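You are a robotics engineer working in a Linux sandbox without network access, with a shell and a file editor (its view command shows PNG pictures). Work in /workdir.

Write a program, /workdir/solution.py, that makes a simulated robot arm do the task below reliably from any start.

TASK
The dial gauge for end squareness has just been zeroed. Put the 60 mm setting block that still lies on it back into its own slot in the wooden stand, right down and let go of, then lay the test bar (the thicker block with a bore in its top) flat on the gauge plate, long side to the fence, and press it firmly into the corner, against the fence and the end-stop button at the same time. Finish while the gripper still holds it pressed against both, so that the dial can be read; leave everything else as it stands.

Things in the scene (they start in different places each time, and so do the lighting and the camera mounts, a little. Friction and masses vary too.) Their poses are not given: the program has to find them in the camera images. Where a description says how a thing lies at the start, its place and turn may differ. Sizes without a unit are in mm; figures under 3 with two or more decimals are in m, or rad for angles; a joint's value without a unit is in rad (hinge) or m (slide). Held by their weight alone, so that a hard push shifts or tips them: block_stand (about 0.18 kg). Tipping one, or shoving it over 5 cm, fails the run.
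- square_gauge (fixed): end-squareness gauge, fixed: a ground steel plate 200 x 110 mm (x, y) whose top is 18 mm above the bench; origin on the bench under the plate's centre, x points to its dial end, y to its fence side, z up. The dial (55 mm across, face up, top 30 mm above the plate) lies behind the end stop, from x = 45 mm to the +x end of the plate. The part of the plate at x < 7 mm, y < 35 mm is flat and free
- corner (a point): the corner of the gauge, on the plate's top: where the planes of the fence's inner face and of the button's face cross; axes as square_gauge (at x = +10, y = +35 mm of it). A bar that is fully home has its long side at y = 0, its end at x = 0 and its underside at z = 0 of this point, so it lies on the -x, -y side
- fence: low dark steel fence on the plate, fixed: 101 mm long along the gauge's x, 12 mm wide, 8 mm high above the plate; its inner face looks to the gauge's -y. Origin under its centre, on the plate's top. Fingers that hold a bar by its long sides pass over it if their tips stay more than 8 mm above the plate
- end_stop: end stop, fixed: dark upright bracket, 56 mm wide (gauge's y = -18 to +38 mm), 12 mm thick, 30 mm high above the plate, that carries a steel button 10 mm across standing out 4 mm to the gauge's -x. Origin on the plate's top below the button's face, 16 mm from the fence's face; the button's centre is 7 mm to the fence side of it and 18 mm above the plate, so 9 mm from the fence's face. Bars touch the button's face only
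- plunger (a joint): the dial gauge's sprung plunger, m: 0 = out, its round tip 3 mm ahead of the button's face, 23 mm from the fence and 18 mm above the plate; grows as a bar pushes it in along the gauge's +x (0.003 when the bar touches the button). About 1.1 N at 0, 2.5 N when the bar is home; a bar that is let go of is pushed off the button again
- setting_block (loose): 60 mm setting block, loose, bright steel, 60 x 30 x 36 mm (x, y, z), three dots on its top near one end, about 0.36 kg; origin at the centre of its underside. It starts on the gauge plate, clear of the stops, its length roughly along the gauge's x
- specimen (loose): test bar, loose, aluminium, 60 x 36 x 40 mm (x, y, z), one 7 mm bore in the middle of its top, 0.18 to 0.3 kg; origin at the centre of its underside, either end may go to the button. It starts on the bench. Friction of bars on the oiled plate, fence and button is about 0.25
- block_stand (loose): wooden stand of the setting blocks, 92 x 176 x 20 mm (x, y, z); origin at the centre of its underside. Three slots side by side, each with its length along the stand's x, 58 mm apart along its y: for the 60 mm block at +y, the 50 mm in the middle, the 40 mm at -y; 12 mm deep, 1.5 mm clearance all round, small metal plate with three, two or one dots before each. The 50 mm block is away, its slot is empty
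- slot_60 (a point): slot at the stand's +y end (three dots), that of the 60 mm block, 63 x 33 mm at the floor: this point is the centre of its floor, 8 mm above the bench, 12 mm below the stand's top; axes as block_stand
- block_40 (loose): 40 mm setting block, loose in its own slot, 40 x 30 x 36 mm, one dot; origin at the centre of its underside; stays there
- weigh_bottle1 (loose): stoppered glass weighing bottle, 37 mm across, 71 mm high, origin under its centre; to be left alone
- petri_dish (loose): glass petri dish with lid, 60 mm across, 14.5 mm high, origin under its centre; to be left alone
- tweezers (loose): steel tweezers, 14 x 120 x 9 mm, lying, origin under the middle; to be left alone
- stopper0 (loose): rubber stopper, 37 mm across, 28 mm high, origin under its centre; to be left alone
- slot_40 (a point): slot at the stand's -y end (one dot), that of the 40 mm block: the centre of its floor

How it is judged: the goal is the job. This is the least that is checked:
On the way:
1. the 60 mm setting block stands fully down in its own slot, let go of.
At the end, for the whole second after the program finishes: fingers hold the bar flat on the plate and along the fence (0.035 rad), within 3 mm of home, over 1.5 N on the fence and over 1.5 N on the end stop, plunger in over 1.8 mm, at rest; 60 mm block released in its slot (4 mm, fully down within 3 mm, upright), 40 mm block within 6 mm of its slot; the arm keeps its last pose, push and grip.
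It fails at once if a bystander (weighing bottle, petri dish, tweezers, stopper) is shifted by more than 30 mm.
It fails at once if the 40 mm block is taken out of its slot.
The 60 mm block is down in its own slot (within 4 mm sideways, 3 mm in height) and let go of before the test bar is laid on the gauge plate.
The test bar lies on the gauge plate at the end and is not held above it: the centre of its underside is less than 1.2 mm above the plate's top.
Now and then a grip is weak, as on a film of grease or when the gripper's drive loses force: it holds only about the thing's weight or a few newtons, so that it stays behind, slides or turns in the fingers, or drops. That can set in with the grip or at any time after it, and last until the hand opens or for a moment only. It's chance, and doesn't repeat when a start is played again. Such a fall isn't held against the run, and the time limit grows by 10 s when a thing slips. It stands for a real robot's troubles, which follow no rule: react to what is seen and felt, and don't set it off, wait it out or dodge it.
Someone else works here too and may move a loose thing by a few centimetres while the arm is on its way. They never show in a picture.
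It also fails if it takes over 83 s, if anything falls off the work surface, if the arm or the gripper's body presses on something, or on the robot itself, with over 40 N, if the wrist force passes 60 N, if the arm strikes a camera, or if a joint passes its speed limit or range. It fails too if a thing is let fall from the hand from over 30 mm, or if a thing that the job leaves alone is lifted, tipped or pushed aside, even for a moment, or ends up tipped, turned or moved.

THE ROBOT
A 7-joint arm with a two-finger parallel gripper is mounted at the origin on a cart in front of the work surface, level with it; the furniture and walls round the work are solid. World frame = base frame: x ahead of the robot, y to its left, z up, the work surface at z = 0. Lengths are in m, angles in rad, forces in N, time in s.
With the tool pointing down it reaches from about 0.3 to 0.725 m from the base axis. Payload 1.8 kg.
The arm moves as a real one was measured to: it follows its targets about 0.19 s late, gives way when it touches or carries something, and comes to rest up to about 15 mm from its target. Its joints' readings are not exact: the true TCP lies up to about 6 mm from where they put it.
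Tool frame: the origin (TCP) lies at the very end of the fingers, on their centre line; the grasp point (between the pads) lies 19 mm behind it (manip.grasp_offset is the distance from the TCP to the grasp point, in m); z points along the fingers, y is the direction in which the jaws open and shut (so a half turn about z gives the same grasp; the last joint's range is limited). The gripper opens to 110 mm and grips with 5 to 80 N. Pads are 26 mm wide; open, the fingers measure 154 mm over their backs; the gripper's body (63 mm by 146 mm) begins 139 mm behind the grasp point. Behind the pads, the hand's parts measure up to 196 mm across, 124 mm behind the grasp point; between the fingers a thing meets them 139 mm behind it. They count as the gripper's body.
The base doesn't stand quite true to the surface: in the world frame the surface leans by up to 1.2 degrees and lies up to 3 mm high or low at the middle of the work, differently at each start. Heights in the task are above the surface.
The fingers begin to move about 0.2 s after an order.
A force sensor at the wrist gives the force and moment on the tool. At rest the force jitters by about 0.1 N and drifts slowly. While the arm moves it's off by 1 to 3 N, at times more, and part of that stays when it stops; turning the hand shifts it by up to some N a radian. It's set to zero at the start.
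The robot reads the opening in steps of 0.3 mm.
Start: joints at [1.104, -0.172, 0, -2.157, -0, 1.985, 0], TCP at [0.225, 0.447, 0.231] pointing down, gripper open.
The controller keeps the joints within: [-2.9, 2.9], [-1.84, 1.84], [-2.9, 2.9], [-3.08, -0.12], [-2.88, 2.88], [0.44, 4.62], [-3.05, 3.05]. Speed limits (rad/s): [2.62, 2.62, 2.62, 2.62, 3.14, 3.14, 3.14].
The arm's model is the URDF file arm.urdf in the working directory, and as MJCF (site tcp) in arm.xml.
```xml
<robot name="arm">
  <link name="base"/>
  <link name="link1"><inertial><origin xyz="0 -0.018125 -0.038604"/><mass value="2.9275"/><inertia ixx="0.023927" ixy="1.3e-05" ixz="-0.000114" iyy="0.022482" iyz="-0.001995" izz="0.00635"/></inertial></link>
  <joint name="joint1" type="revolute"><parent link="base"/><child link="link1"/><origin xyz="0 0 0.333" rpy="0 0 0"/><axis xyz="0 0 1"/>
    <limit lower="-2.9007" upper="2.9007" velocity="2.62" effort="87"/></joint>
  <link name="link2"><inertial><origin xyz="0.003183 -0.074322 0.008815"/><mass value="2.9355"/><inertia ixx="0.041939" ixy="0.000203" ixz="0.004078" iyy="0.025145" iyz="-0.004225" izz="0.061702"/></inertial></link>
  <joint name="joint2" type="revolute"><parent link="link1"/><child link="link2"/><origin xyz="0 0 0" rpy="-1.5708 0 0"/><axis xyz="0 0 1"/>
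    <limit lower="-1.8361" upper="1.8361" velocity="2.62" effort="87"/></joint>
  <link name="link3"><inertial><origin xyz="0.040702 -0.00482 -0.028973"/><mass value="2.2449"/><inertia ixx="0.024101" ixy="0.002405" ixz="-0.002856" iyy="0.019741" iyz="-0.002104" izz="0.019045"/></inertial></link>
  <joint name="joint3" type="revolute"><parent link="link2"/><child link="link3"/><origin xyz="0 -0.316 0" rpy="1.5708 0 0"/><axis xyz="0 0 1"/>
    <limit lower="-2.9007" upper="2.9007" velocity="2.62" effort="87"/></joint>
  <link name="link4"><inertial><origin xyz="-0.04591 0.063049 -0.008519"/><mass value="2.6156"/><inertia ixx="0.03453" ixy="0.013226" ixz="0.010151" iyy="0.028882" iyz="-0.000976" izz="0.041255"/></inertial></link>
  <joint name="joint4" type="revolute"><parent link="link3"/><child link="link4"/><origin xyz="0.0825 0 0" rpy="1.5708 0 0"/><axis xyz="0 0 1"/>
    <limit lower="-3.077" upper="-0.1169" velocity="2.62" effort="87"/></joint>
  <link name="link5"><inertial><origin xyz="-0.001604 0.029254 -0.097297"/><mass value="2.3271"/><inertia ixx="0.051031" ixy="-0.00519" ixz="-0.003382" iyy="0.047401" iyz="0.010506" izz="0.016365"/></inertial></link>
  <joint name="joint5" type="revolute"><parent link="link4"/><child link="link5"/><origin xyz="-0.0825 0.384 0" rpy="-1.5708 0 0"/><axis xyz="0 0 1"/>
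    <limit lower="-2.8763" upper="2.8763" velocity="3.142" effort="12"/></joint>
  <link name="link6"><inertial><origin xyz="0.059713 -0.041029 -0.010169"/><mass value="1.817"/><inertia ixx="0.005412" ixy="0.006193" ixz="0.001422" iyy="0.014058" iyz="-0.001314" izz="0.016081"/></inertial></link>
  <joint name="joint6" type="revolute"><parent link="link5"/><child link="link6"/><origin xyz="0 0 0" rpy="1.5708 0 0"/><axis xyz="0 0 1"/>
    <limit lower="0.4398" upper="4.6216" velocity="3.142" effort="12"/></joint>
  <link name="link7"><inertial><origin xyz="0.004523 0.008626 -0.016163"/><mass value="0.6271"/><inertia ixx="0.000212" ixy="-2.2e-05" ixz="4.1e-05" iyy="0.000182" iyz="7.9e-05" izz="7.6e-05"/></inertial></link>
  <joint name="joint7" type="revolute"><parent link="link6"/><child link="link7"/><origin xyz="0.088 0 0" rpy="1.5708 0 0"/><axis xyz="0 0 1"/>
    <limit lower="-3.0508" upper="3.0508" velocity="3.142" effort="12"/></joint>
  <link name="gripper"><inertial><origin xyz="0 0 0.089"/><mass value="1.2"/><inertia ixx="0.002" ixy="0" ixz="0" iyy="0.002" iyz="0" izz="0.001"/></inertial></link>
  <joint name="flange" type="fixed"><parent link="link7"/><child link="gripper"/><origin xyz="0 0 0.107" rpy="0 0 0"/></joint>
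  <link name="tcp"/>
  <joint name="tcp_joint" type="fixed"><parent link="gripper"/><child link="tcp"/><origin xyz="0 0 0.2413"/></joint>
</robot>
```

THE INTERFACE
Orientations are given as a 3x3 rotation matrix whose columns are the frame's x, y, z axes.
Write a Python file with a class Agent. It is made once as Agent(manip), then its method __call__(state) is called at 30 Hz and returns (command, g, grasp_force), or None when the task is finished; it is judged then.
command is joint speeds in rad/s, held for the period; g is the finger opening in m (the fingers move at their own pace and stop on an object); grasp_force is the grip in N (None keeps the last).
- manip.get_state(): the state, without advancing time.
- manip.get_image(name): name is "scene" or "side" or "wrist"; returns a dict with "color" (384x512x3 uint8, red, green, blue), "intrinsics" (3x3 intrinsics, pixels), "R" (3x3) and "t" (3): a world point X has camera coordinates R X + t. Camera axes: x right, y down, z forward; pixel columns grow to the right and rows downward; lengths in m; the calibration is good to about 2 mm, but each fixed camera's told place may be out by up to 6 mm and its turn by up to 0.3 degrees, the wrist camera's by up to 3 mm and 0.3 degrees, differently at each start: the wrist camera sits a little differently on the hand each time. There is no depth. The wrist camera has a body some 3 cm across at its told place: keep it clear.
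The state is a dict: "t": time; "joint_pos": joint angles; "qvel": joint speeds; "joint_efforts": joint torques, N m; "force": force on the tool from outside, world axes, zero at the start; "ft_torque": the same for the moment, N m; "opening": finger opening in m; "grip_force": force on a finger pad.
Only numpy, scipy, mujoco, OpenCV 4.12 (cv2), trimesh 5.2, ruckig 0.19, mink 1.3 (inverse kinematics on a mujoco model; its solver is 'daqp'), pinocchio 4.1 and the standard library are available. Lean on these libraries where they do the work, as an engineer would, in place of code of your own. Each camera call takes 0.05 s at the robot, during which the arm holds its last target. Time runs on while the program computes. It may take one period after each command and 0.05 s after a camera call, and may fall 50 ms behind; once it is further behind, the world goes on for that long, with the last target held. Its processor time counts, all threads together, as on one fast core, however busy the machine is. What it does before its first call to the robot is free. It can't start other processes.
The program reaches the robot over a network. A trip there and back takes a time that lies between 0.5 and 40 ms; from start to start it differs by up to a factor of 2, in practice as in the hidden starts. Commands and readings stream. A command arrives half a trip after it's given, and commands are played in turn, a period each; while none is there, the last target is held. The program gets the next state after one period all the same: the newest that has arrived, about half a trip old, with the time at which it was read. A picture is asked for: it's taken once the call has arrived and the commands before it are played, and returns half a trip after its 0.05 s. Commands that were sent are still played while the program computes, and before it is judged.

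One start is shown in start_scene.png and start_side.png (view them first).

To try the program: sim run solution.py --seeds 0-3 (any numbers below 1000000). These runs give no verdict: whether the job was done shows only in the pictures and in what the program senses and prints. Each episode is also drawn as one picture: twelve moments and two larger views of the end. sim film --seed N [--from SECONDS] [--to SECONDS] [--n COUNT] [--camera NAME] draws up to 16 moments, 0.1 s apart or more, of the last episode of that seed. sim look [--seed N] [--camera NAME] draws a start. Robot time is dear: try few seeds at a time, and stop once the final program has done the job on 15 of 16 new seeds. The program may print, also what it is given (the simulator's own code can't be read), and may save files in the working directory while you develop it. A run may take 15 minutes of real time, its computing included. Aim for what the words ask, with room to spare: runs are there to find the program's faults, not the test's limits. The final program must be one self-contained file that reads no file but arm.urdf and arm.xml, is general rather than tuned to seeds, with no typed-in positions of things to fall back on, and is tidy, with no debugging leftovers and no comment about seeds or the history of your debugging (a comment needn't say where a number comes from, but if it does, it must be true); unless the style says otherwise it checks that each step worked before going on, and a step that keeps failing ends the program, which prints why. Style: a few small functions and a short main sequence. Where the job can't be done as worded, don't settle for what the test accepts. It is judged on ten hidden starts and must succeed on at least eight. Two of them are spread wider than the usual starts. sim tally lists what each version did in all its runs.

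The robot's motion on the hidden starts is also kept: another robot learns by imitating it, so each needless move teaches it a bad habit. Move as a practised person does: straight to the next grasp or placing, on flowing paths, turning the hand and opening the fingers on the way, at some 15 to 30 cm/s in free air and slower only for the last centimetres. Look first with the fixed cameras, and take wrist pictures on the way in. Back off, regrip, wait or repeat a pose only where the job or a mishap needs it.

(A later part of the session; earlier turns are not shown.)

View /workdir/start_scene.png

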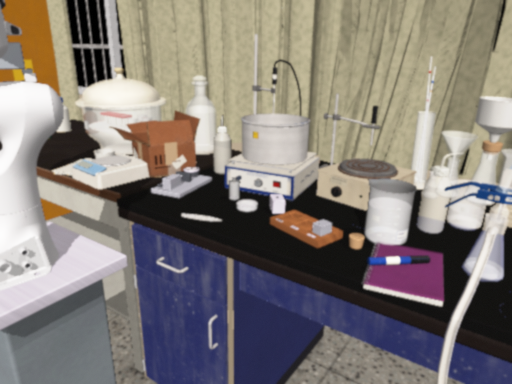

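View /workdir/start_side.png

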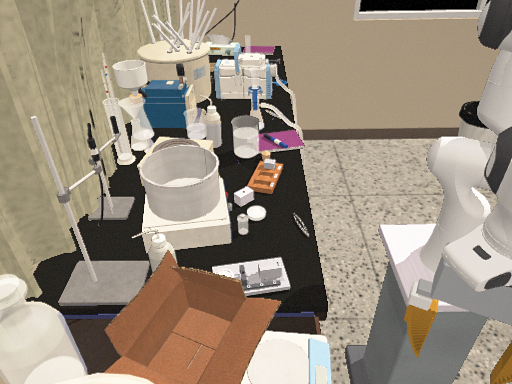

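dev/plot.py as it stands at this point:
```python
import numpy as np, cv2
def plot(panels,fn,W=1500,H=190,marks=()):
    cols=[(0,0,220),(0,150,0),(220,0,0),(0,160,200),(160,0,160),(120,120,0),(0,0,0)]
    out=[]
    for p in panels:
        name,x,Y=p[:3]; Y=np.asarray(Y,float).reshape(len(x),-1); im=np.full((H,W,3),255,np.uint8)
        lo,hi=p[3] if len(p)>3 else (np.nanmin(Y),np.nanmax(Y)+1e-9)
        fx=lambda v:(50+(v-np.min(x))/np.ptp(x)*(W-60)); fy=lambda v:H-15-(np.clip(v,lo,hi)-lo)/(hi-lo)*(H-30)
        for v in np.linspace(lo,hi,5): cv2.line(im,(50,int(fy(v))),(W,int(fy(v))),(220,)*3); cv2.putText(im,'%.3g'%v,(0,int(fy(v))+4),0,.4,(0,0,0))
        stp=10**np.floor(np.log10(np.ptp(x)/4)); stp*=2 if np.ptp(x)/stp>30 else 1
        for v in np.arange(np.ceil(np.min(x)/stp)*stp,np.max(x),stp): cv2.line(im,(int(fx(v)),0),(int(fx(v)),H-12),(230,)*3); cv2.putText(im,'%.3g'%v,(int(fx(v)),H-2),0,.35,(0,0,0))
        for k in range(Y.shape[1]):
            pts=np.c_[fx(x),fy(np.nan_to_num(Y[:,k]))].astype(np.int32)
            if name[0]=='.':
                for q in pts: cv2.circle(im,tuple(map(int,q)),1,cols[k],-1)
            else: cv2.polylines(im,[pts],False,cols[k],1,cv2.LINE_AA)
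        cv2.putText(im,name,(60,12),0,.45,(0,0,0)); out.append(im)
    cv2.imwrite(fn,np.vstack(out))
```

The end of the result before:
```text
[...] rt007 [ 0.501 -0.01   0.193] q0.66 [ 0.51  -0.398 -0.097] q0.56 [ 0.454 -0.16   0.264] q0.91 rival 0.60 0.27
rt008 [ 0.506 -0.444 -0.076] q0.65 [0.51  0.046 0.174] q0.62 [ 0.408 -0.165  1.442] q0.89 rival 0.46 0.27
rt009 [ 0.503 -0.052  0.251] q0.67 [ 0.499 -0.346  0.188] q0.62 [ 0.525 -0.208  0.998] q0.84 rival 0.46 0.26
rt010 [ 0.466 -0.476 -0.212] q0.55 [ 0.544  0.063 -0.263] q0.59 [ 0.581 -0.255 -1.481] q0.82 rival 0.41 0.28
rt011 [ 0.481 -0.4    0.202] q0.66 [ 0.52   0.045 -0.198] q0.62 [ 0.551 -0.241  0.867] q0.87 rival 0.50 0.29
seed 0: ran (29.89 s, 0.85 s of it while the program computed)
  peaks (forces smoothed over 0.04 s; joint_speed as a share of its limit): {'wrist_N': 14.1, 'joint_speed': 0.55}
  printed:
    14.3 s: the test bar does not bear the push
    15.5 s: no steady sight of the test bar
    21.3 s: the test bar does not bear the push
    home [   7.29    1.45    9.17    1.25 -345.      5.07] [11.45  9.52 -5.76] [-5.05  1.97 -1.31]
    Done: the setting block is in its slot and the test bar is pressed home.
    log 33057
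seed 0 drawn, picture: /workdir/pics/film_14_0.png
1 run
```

```bash
cd /workdir; python3 dev/show.py 33057
```

View /workdir/pics/plot.png

View /workdir/pics/views.png

View /workdir/pics/film_14_0.png

```text
3 1.93 z231 GAUGE [ 492.7   18.7    6.2    1.3    2.9 -280.6] 0.90 BLOCK [ 455.4   37.5   19.8    1.5    3.1 -174.2] 0.60
4 2.21 z212 GAUGE [ 491.6   19.2    6.7    2.2    4.3 -280.7] 0.89 BLOCK [ 453.6   38.7   17.     2.8    4.3 -182.5] 0.53
5 2.51 z146 GAUGE [ 491.6   19.9    6.5    3.7    5.6 -279.2] 0.87 BLOCK [ 453.6   39.2   19.8    3.8    5.1 -195. ] 0.66
6 2.81 z83 GAUGE [ 492.1   20.6    6.3    4.5    6.6 -279.5] 0.93 BLOCK [ 454.2   39.8   22.2    4.7    6.1 -202.2] 0.69
7 3.08 z74 GAUGE [ 492.    20.8    6.1    6.3    6.2 -279.7] 0.91 BLOCK [ 454.3   39.9   22.5    6.5    5.8 -204.5] 0.68
8 4.06 z41 BLOCK(h) [ -0.2  -1.5 -18.1  -0.1  -0.5  -3.2] 0.70
9 5.47 z109 BLOCK(h) [  0.1  -1.6 -17.8  -0.   -4.5  -6.2] 0.92 STAND [ 427.2 -320.1    4.3    8.2    3.9  147.1] 0.69
10 5.78 z102 BLOCK(h) [  0.1  -1.4 -17.8  -0.   -1.7  -5.2] 0.90 STAND [ 426.4 -320.     4.6    8.1    3.6  146.8] 0.72
11 7.47 z28 STAND [ 426.7 -319.6    4.3    9.2    4.   151.2] 0.68 BLOCK [ 418.8 -261.8   10.     8.6    3.2  152.6] 0.75
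12 8.22 z88 BAR [ 537.5 -270.5    5.6    7.5    4.8  -75.8] 0.98
13 8.51 z93 BAR [ 536.8 -271.1    3.2    7.8    5.3  -69.3] 0.92
14 8.79 z76 BAR [ 537.3 -271.6    4.2    7.1    4.9  -81. ] 0.95
15 9.74 z22 BAR(h) [  0.7  -1.7 -18.    0.1  27.1   0.6] 0.95
16 11.29 z106 BAR(h) [  0.4  -1.9 -19.    0.3  25.8   1.7] 0.80 GAUGE [ 490.5   20.2    6.1    6.3    6.2 -280.2] 0.81
17 11.57 z99 BAR(h) [-16.9  -0.5 -10.1   2.2 510.8   4.2] 0.67 GAUGE [ 491.6   20.4    6.1    6.9    6.1 -278.9] 0.83
18 11.88 z70 BAR(h) [ -8.7  -1.1 -27.3   0.3 192.    1.2] 0.68 GAUGE [ 492.1   21.     6.1    6.5    5.4 -278.9] 0.88
19 12.16 z54 BAR(h) [-13.1  -0.5 -28.2   0.1 301.9   0.1] 0.86 GAUGE [ 492.7   21.7    5.4    7.1    5.2 -278.9] 0.83
20 14.62 z57 BAR [ 473.3   91.1   27.8    6.1    6.1 -417.9] 0.33
21 14.90 z62 BAR [ 464.9   39.4   24.5    7.     5.4 -299.2] 0.41
22 15.18 z84 BAR [ 468.9   96.    24.2    8.1    5.1 -264. ] 0.40
23 15.47 z88 BAR [ 479.2   48.3   27.2    6.7    5.1 -280.4] 0.44
24 15.82 z83 BAR [ 467.3   40.6   24.4    7.     5.2 -282.8] 0.68
25 16.10 z83 BAR [ 467.1   40.6   23.7    7.     5.2 -285.5] 0.68
26 17.08 z42 BAR(h) [-13.7  -0.4 -29.6  -0.6 241.6  -2.4] 0.68
27 17.13 z42 BAR(h) [-20.8  -0.6 -25.   -1.4 476.3  -2.9] 0.60 GAUGE [ 492.2   21.1    6.2    2.1    7.  -277.4] 0.80
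28 17.42 z48 BAR(h) [-20.3  -0.6 -25.2  -1.3 467.8  -2.6] 0.64 GAUGE [ 492.3   21.2    6.3    0.5    8.2 -278.1] 0.85
29 17.71 z68 BAR(h) [-11.7  -0.5 -27.6  -0.7 214.7  -2.8] 0.80 GAUGE [ 492.5   21.5    5.2    2.4    8.3 -278.9] 0.84
30 17.99 z77 BAR(h) [-11.4  -0.2 -27.8   0.  206.4   0.4] 0.69 GAUGE [ 492.6   20.6    5.1    2.5    6.6 -279.2] 0.81
31 21.64 z58 BAR [ 482.3   -6.2   23.9    2.4    6.7 -281.8] 0.52
32 21.93 z63 BAR [ 466.5   40.4   22.     2.4    6.8 -311.4] 0.67
33 22.21 z83 BAR [ 464.9   40.7   21.4    2.3    6.5 -310.3] 0.53
34 22.49 z83 BAR [ 465.5   40.4   22.4    2.5    6.6 -325. ] 0.54
35 23.48 z41 BAR(h) [-21.3  -0.7 -24.7   0.  475.2   0.2] 0.61
36 23.52 z41 BAR(h) [-17.7  -0.5 -27.5  -1.1 355.6  -2.5] 0.65 GAUGE [ 492.    21.2    6.     4.8    4.8 -278. ] 0.80
37 23.82 z47 BAR(h) [-17.7  -0.5 -27.7  -1.4 351.9  -3.3] 0.66 GAUGE [ 492.1   21.1    6.2    1.     3.9 -276.6] 0.80
38 24.12 z73 BAR(h) [-17.4  -0.6 -27.6  -1.4 350.   -3.5] 0.61 GAUGE [ 491.9   20.9    6.1    2.7    5.3 -279.7] 0.88
39 28.50 z53 BAR(h) [ -1.5  -1.2 -20.   -0.    5.7  -1.7] 0.78
```

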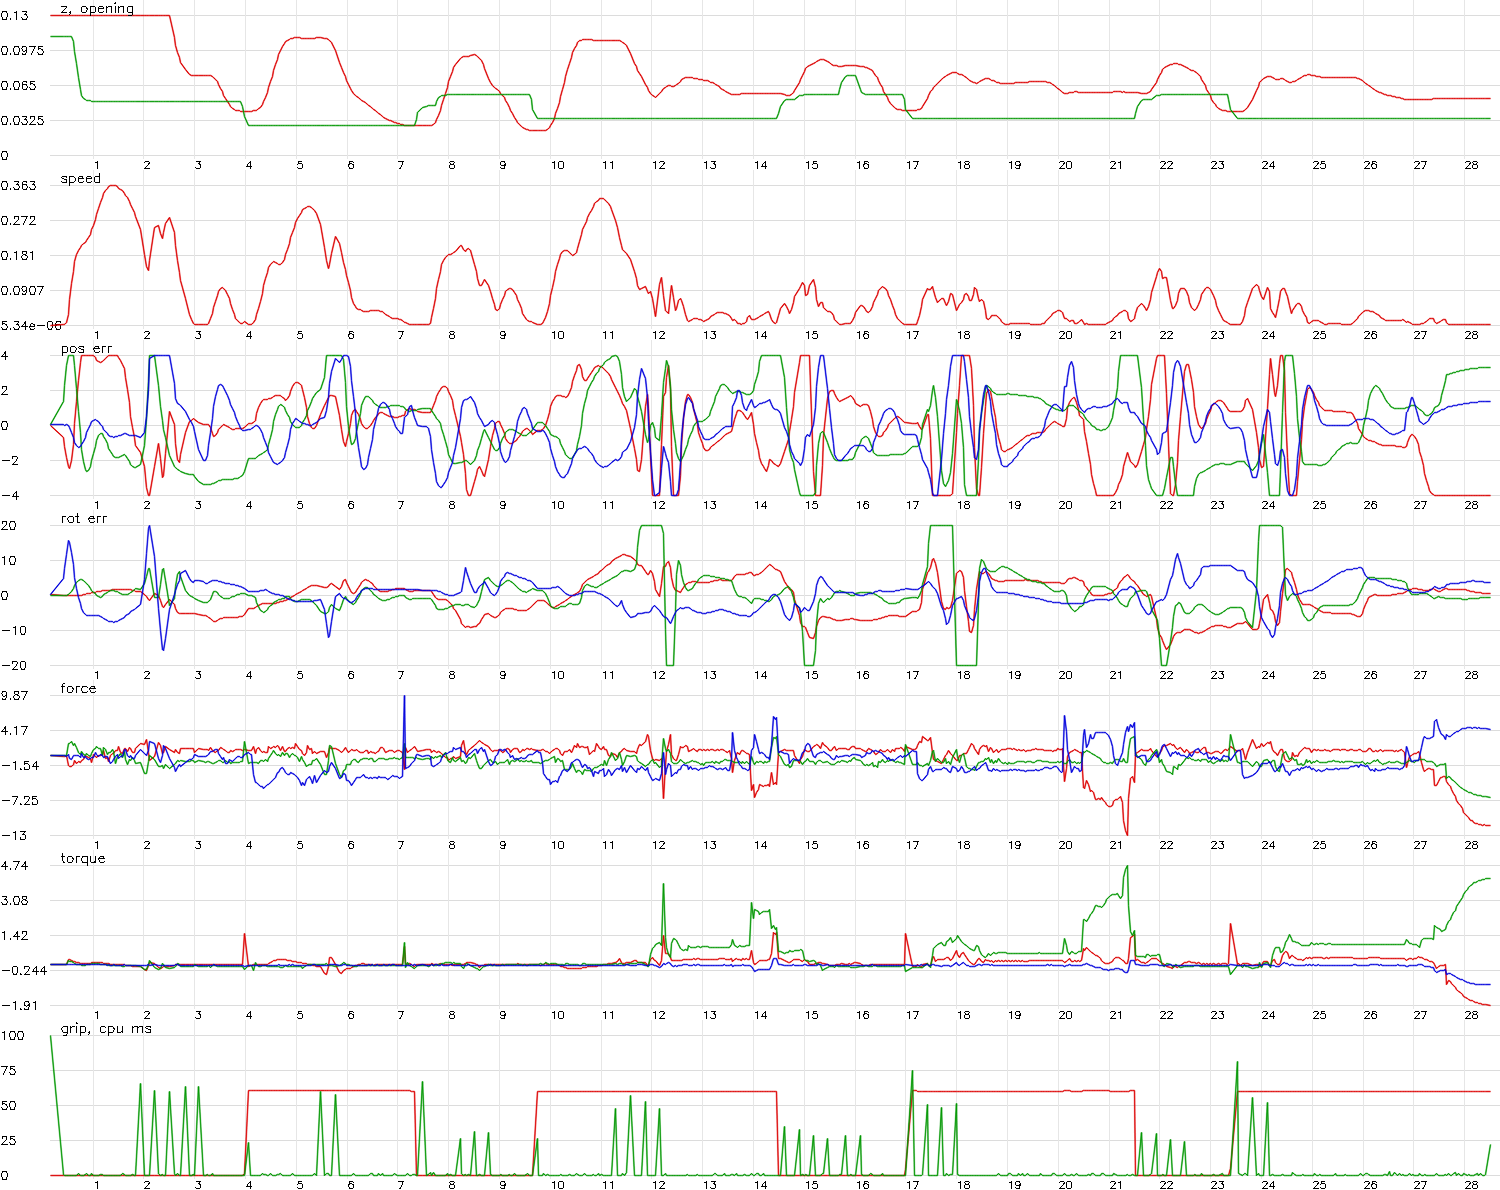

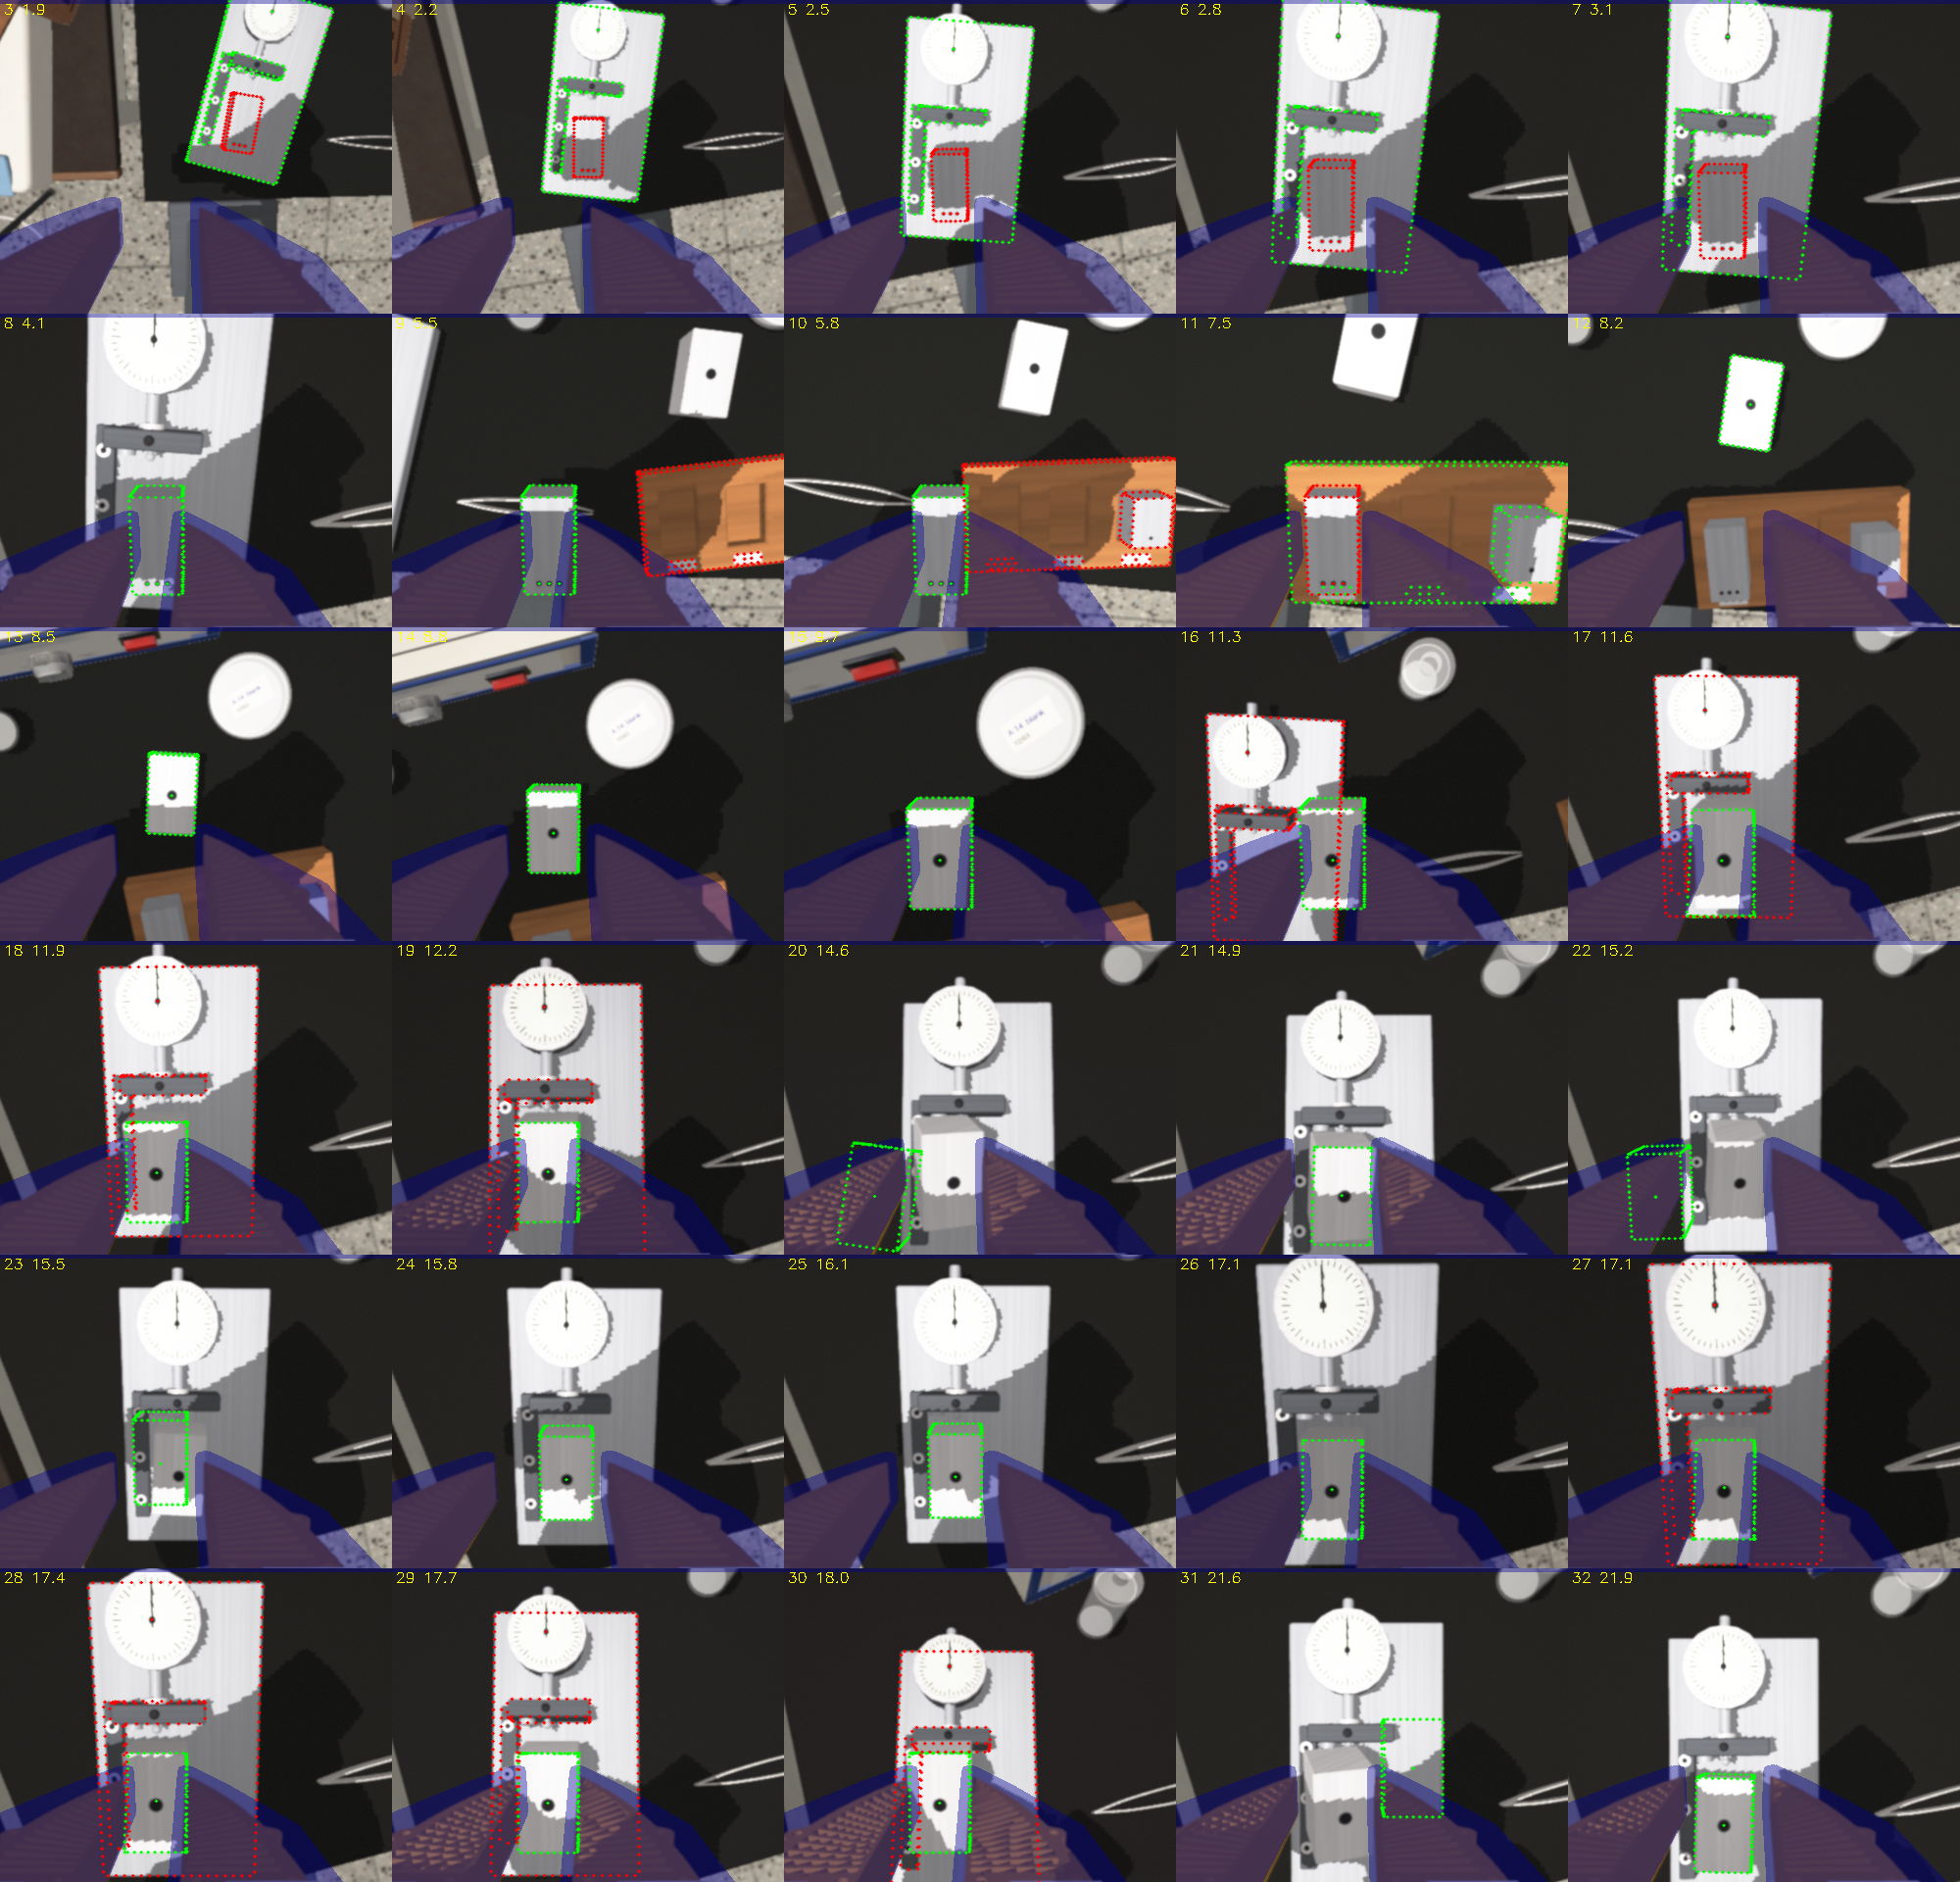

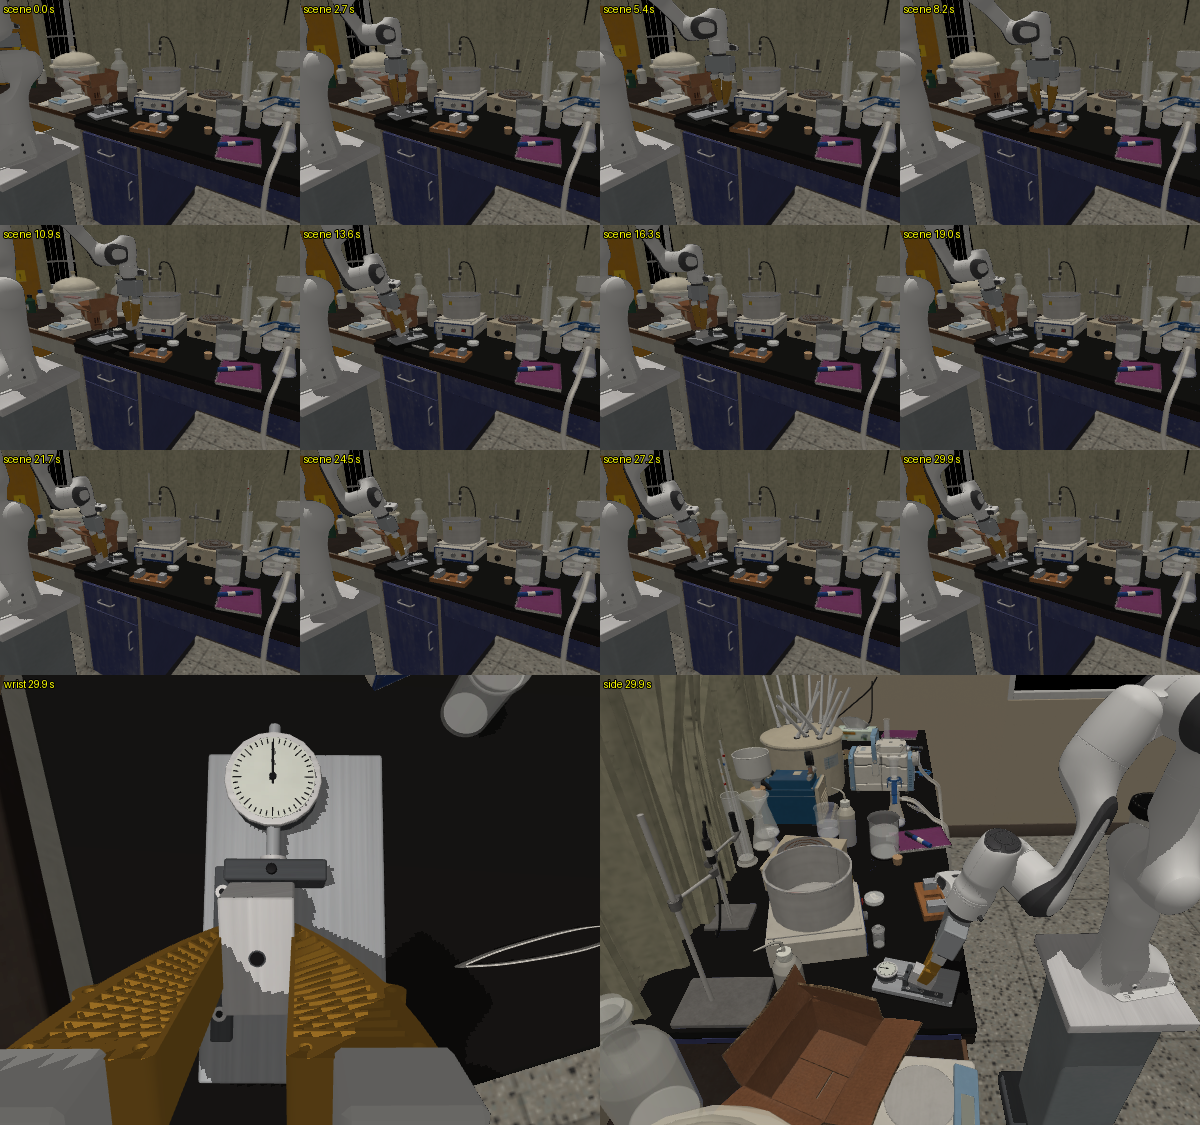

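```bash
cd /workdir; cat > dev/fric.py <<'E'
import sys,numpy as np, pickle, pinocchio as pin
from plot import plot
np.set_printoptions(precision=2,suppress=True,linewidth=200)
m=pin.buildModelFromUrdf('arm.urdf'); dd=m.createData(); f=m.getFrameId('tcp')
m.armature[:]=[.17,.142,.112,.115,.0456,.0421,.0293]
for key in sys.argv[1:]:
    T=pickle.load(open('data/run_%s.pkl'%key,'rb'))['ticks']; A=lambda k:np.array([x[k] for x in T]); t=A('t'); q=A('joint_pos'); qd=A('qvel')
    qdd=np.gradient(qd,t,axis=0)
    r=A('joint_efforts')-np.array([pin.rnea(m,dd,*x).copy() for x in zip(q,qd,qdd)])+np.array([pin.computeFrameJacobian(m,dd,x,f,pin.LOCAL_WORLD_ALIGNED)[:3].T@-p for x,p in zip(q,A('push'))])
    ok=np.abs(A('push')[:,:2]).sum(1)==0
    hi=np.array([np.median(r[ok&(qd[:,j]>.006),j]) for j in range(7)]); lo=np.array([np.median(r[ok&(qd[:,j]<-.006),j]) for j in range(7)])
    print(key,'fric',(hi-lo)/2,'bias',(hi+lo)/2)
k=t<13
plot([('q3,q5 mrad',t[k],q[k][:,[2,4]]*1e3),('target 3,5',t[k],A('target')[k][:,[2,4]]*1e3),('res tau 1,3,5',t[k],r[k][:,[0,2,4]]),('trim',t[k],A('trim')[k]),('err',t[k],(A('hand')-A('ref'))[k][:,:3]*1e3,(-4,4))],'pics/t.png')
E
python3 dev/fric.py 33057
```

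View /workdir/pics/t.png

```text
33057 fric [0.68 1.1  0.37 0.92 1.16 0.61 0.39] bias [-0.2  -0.54 -0.37  0.38  0.06  0.09  0.  ]
```

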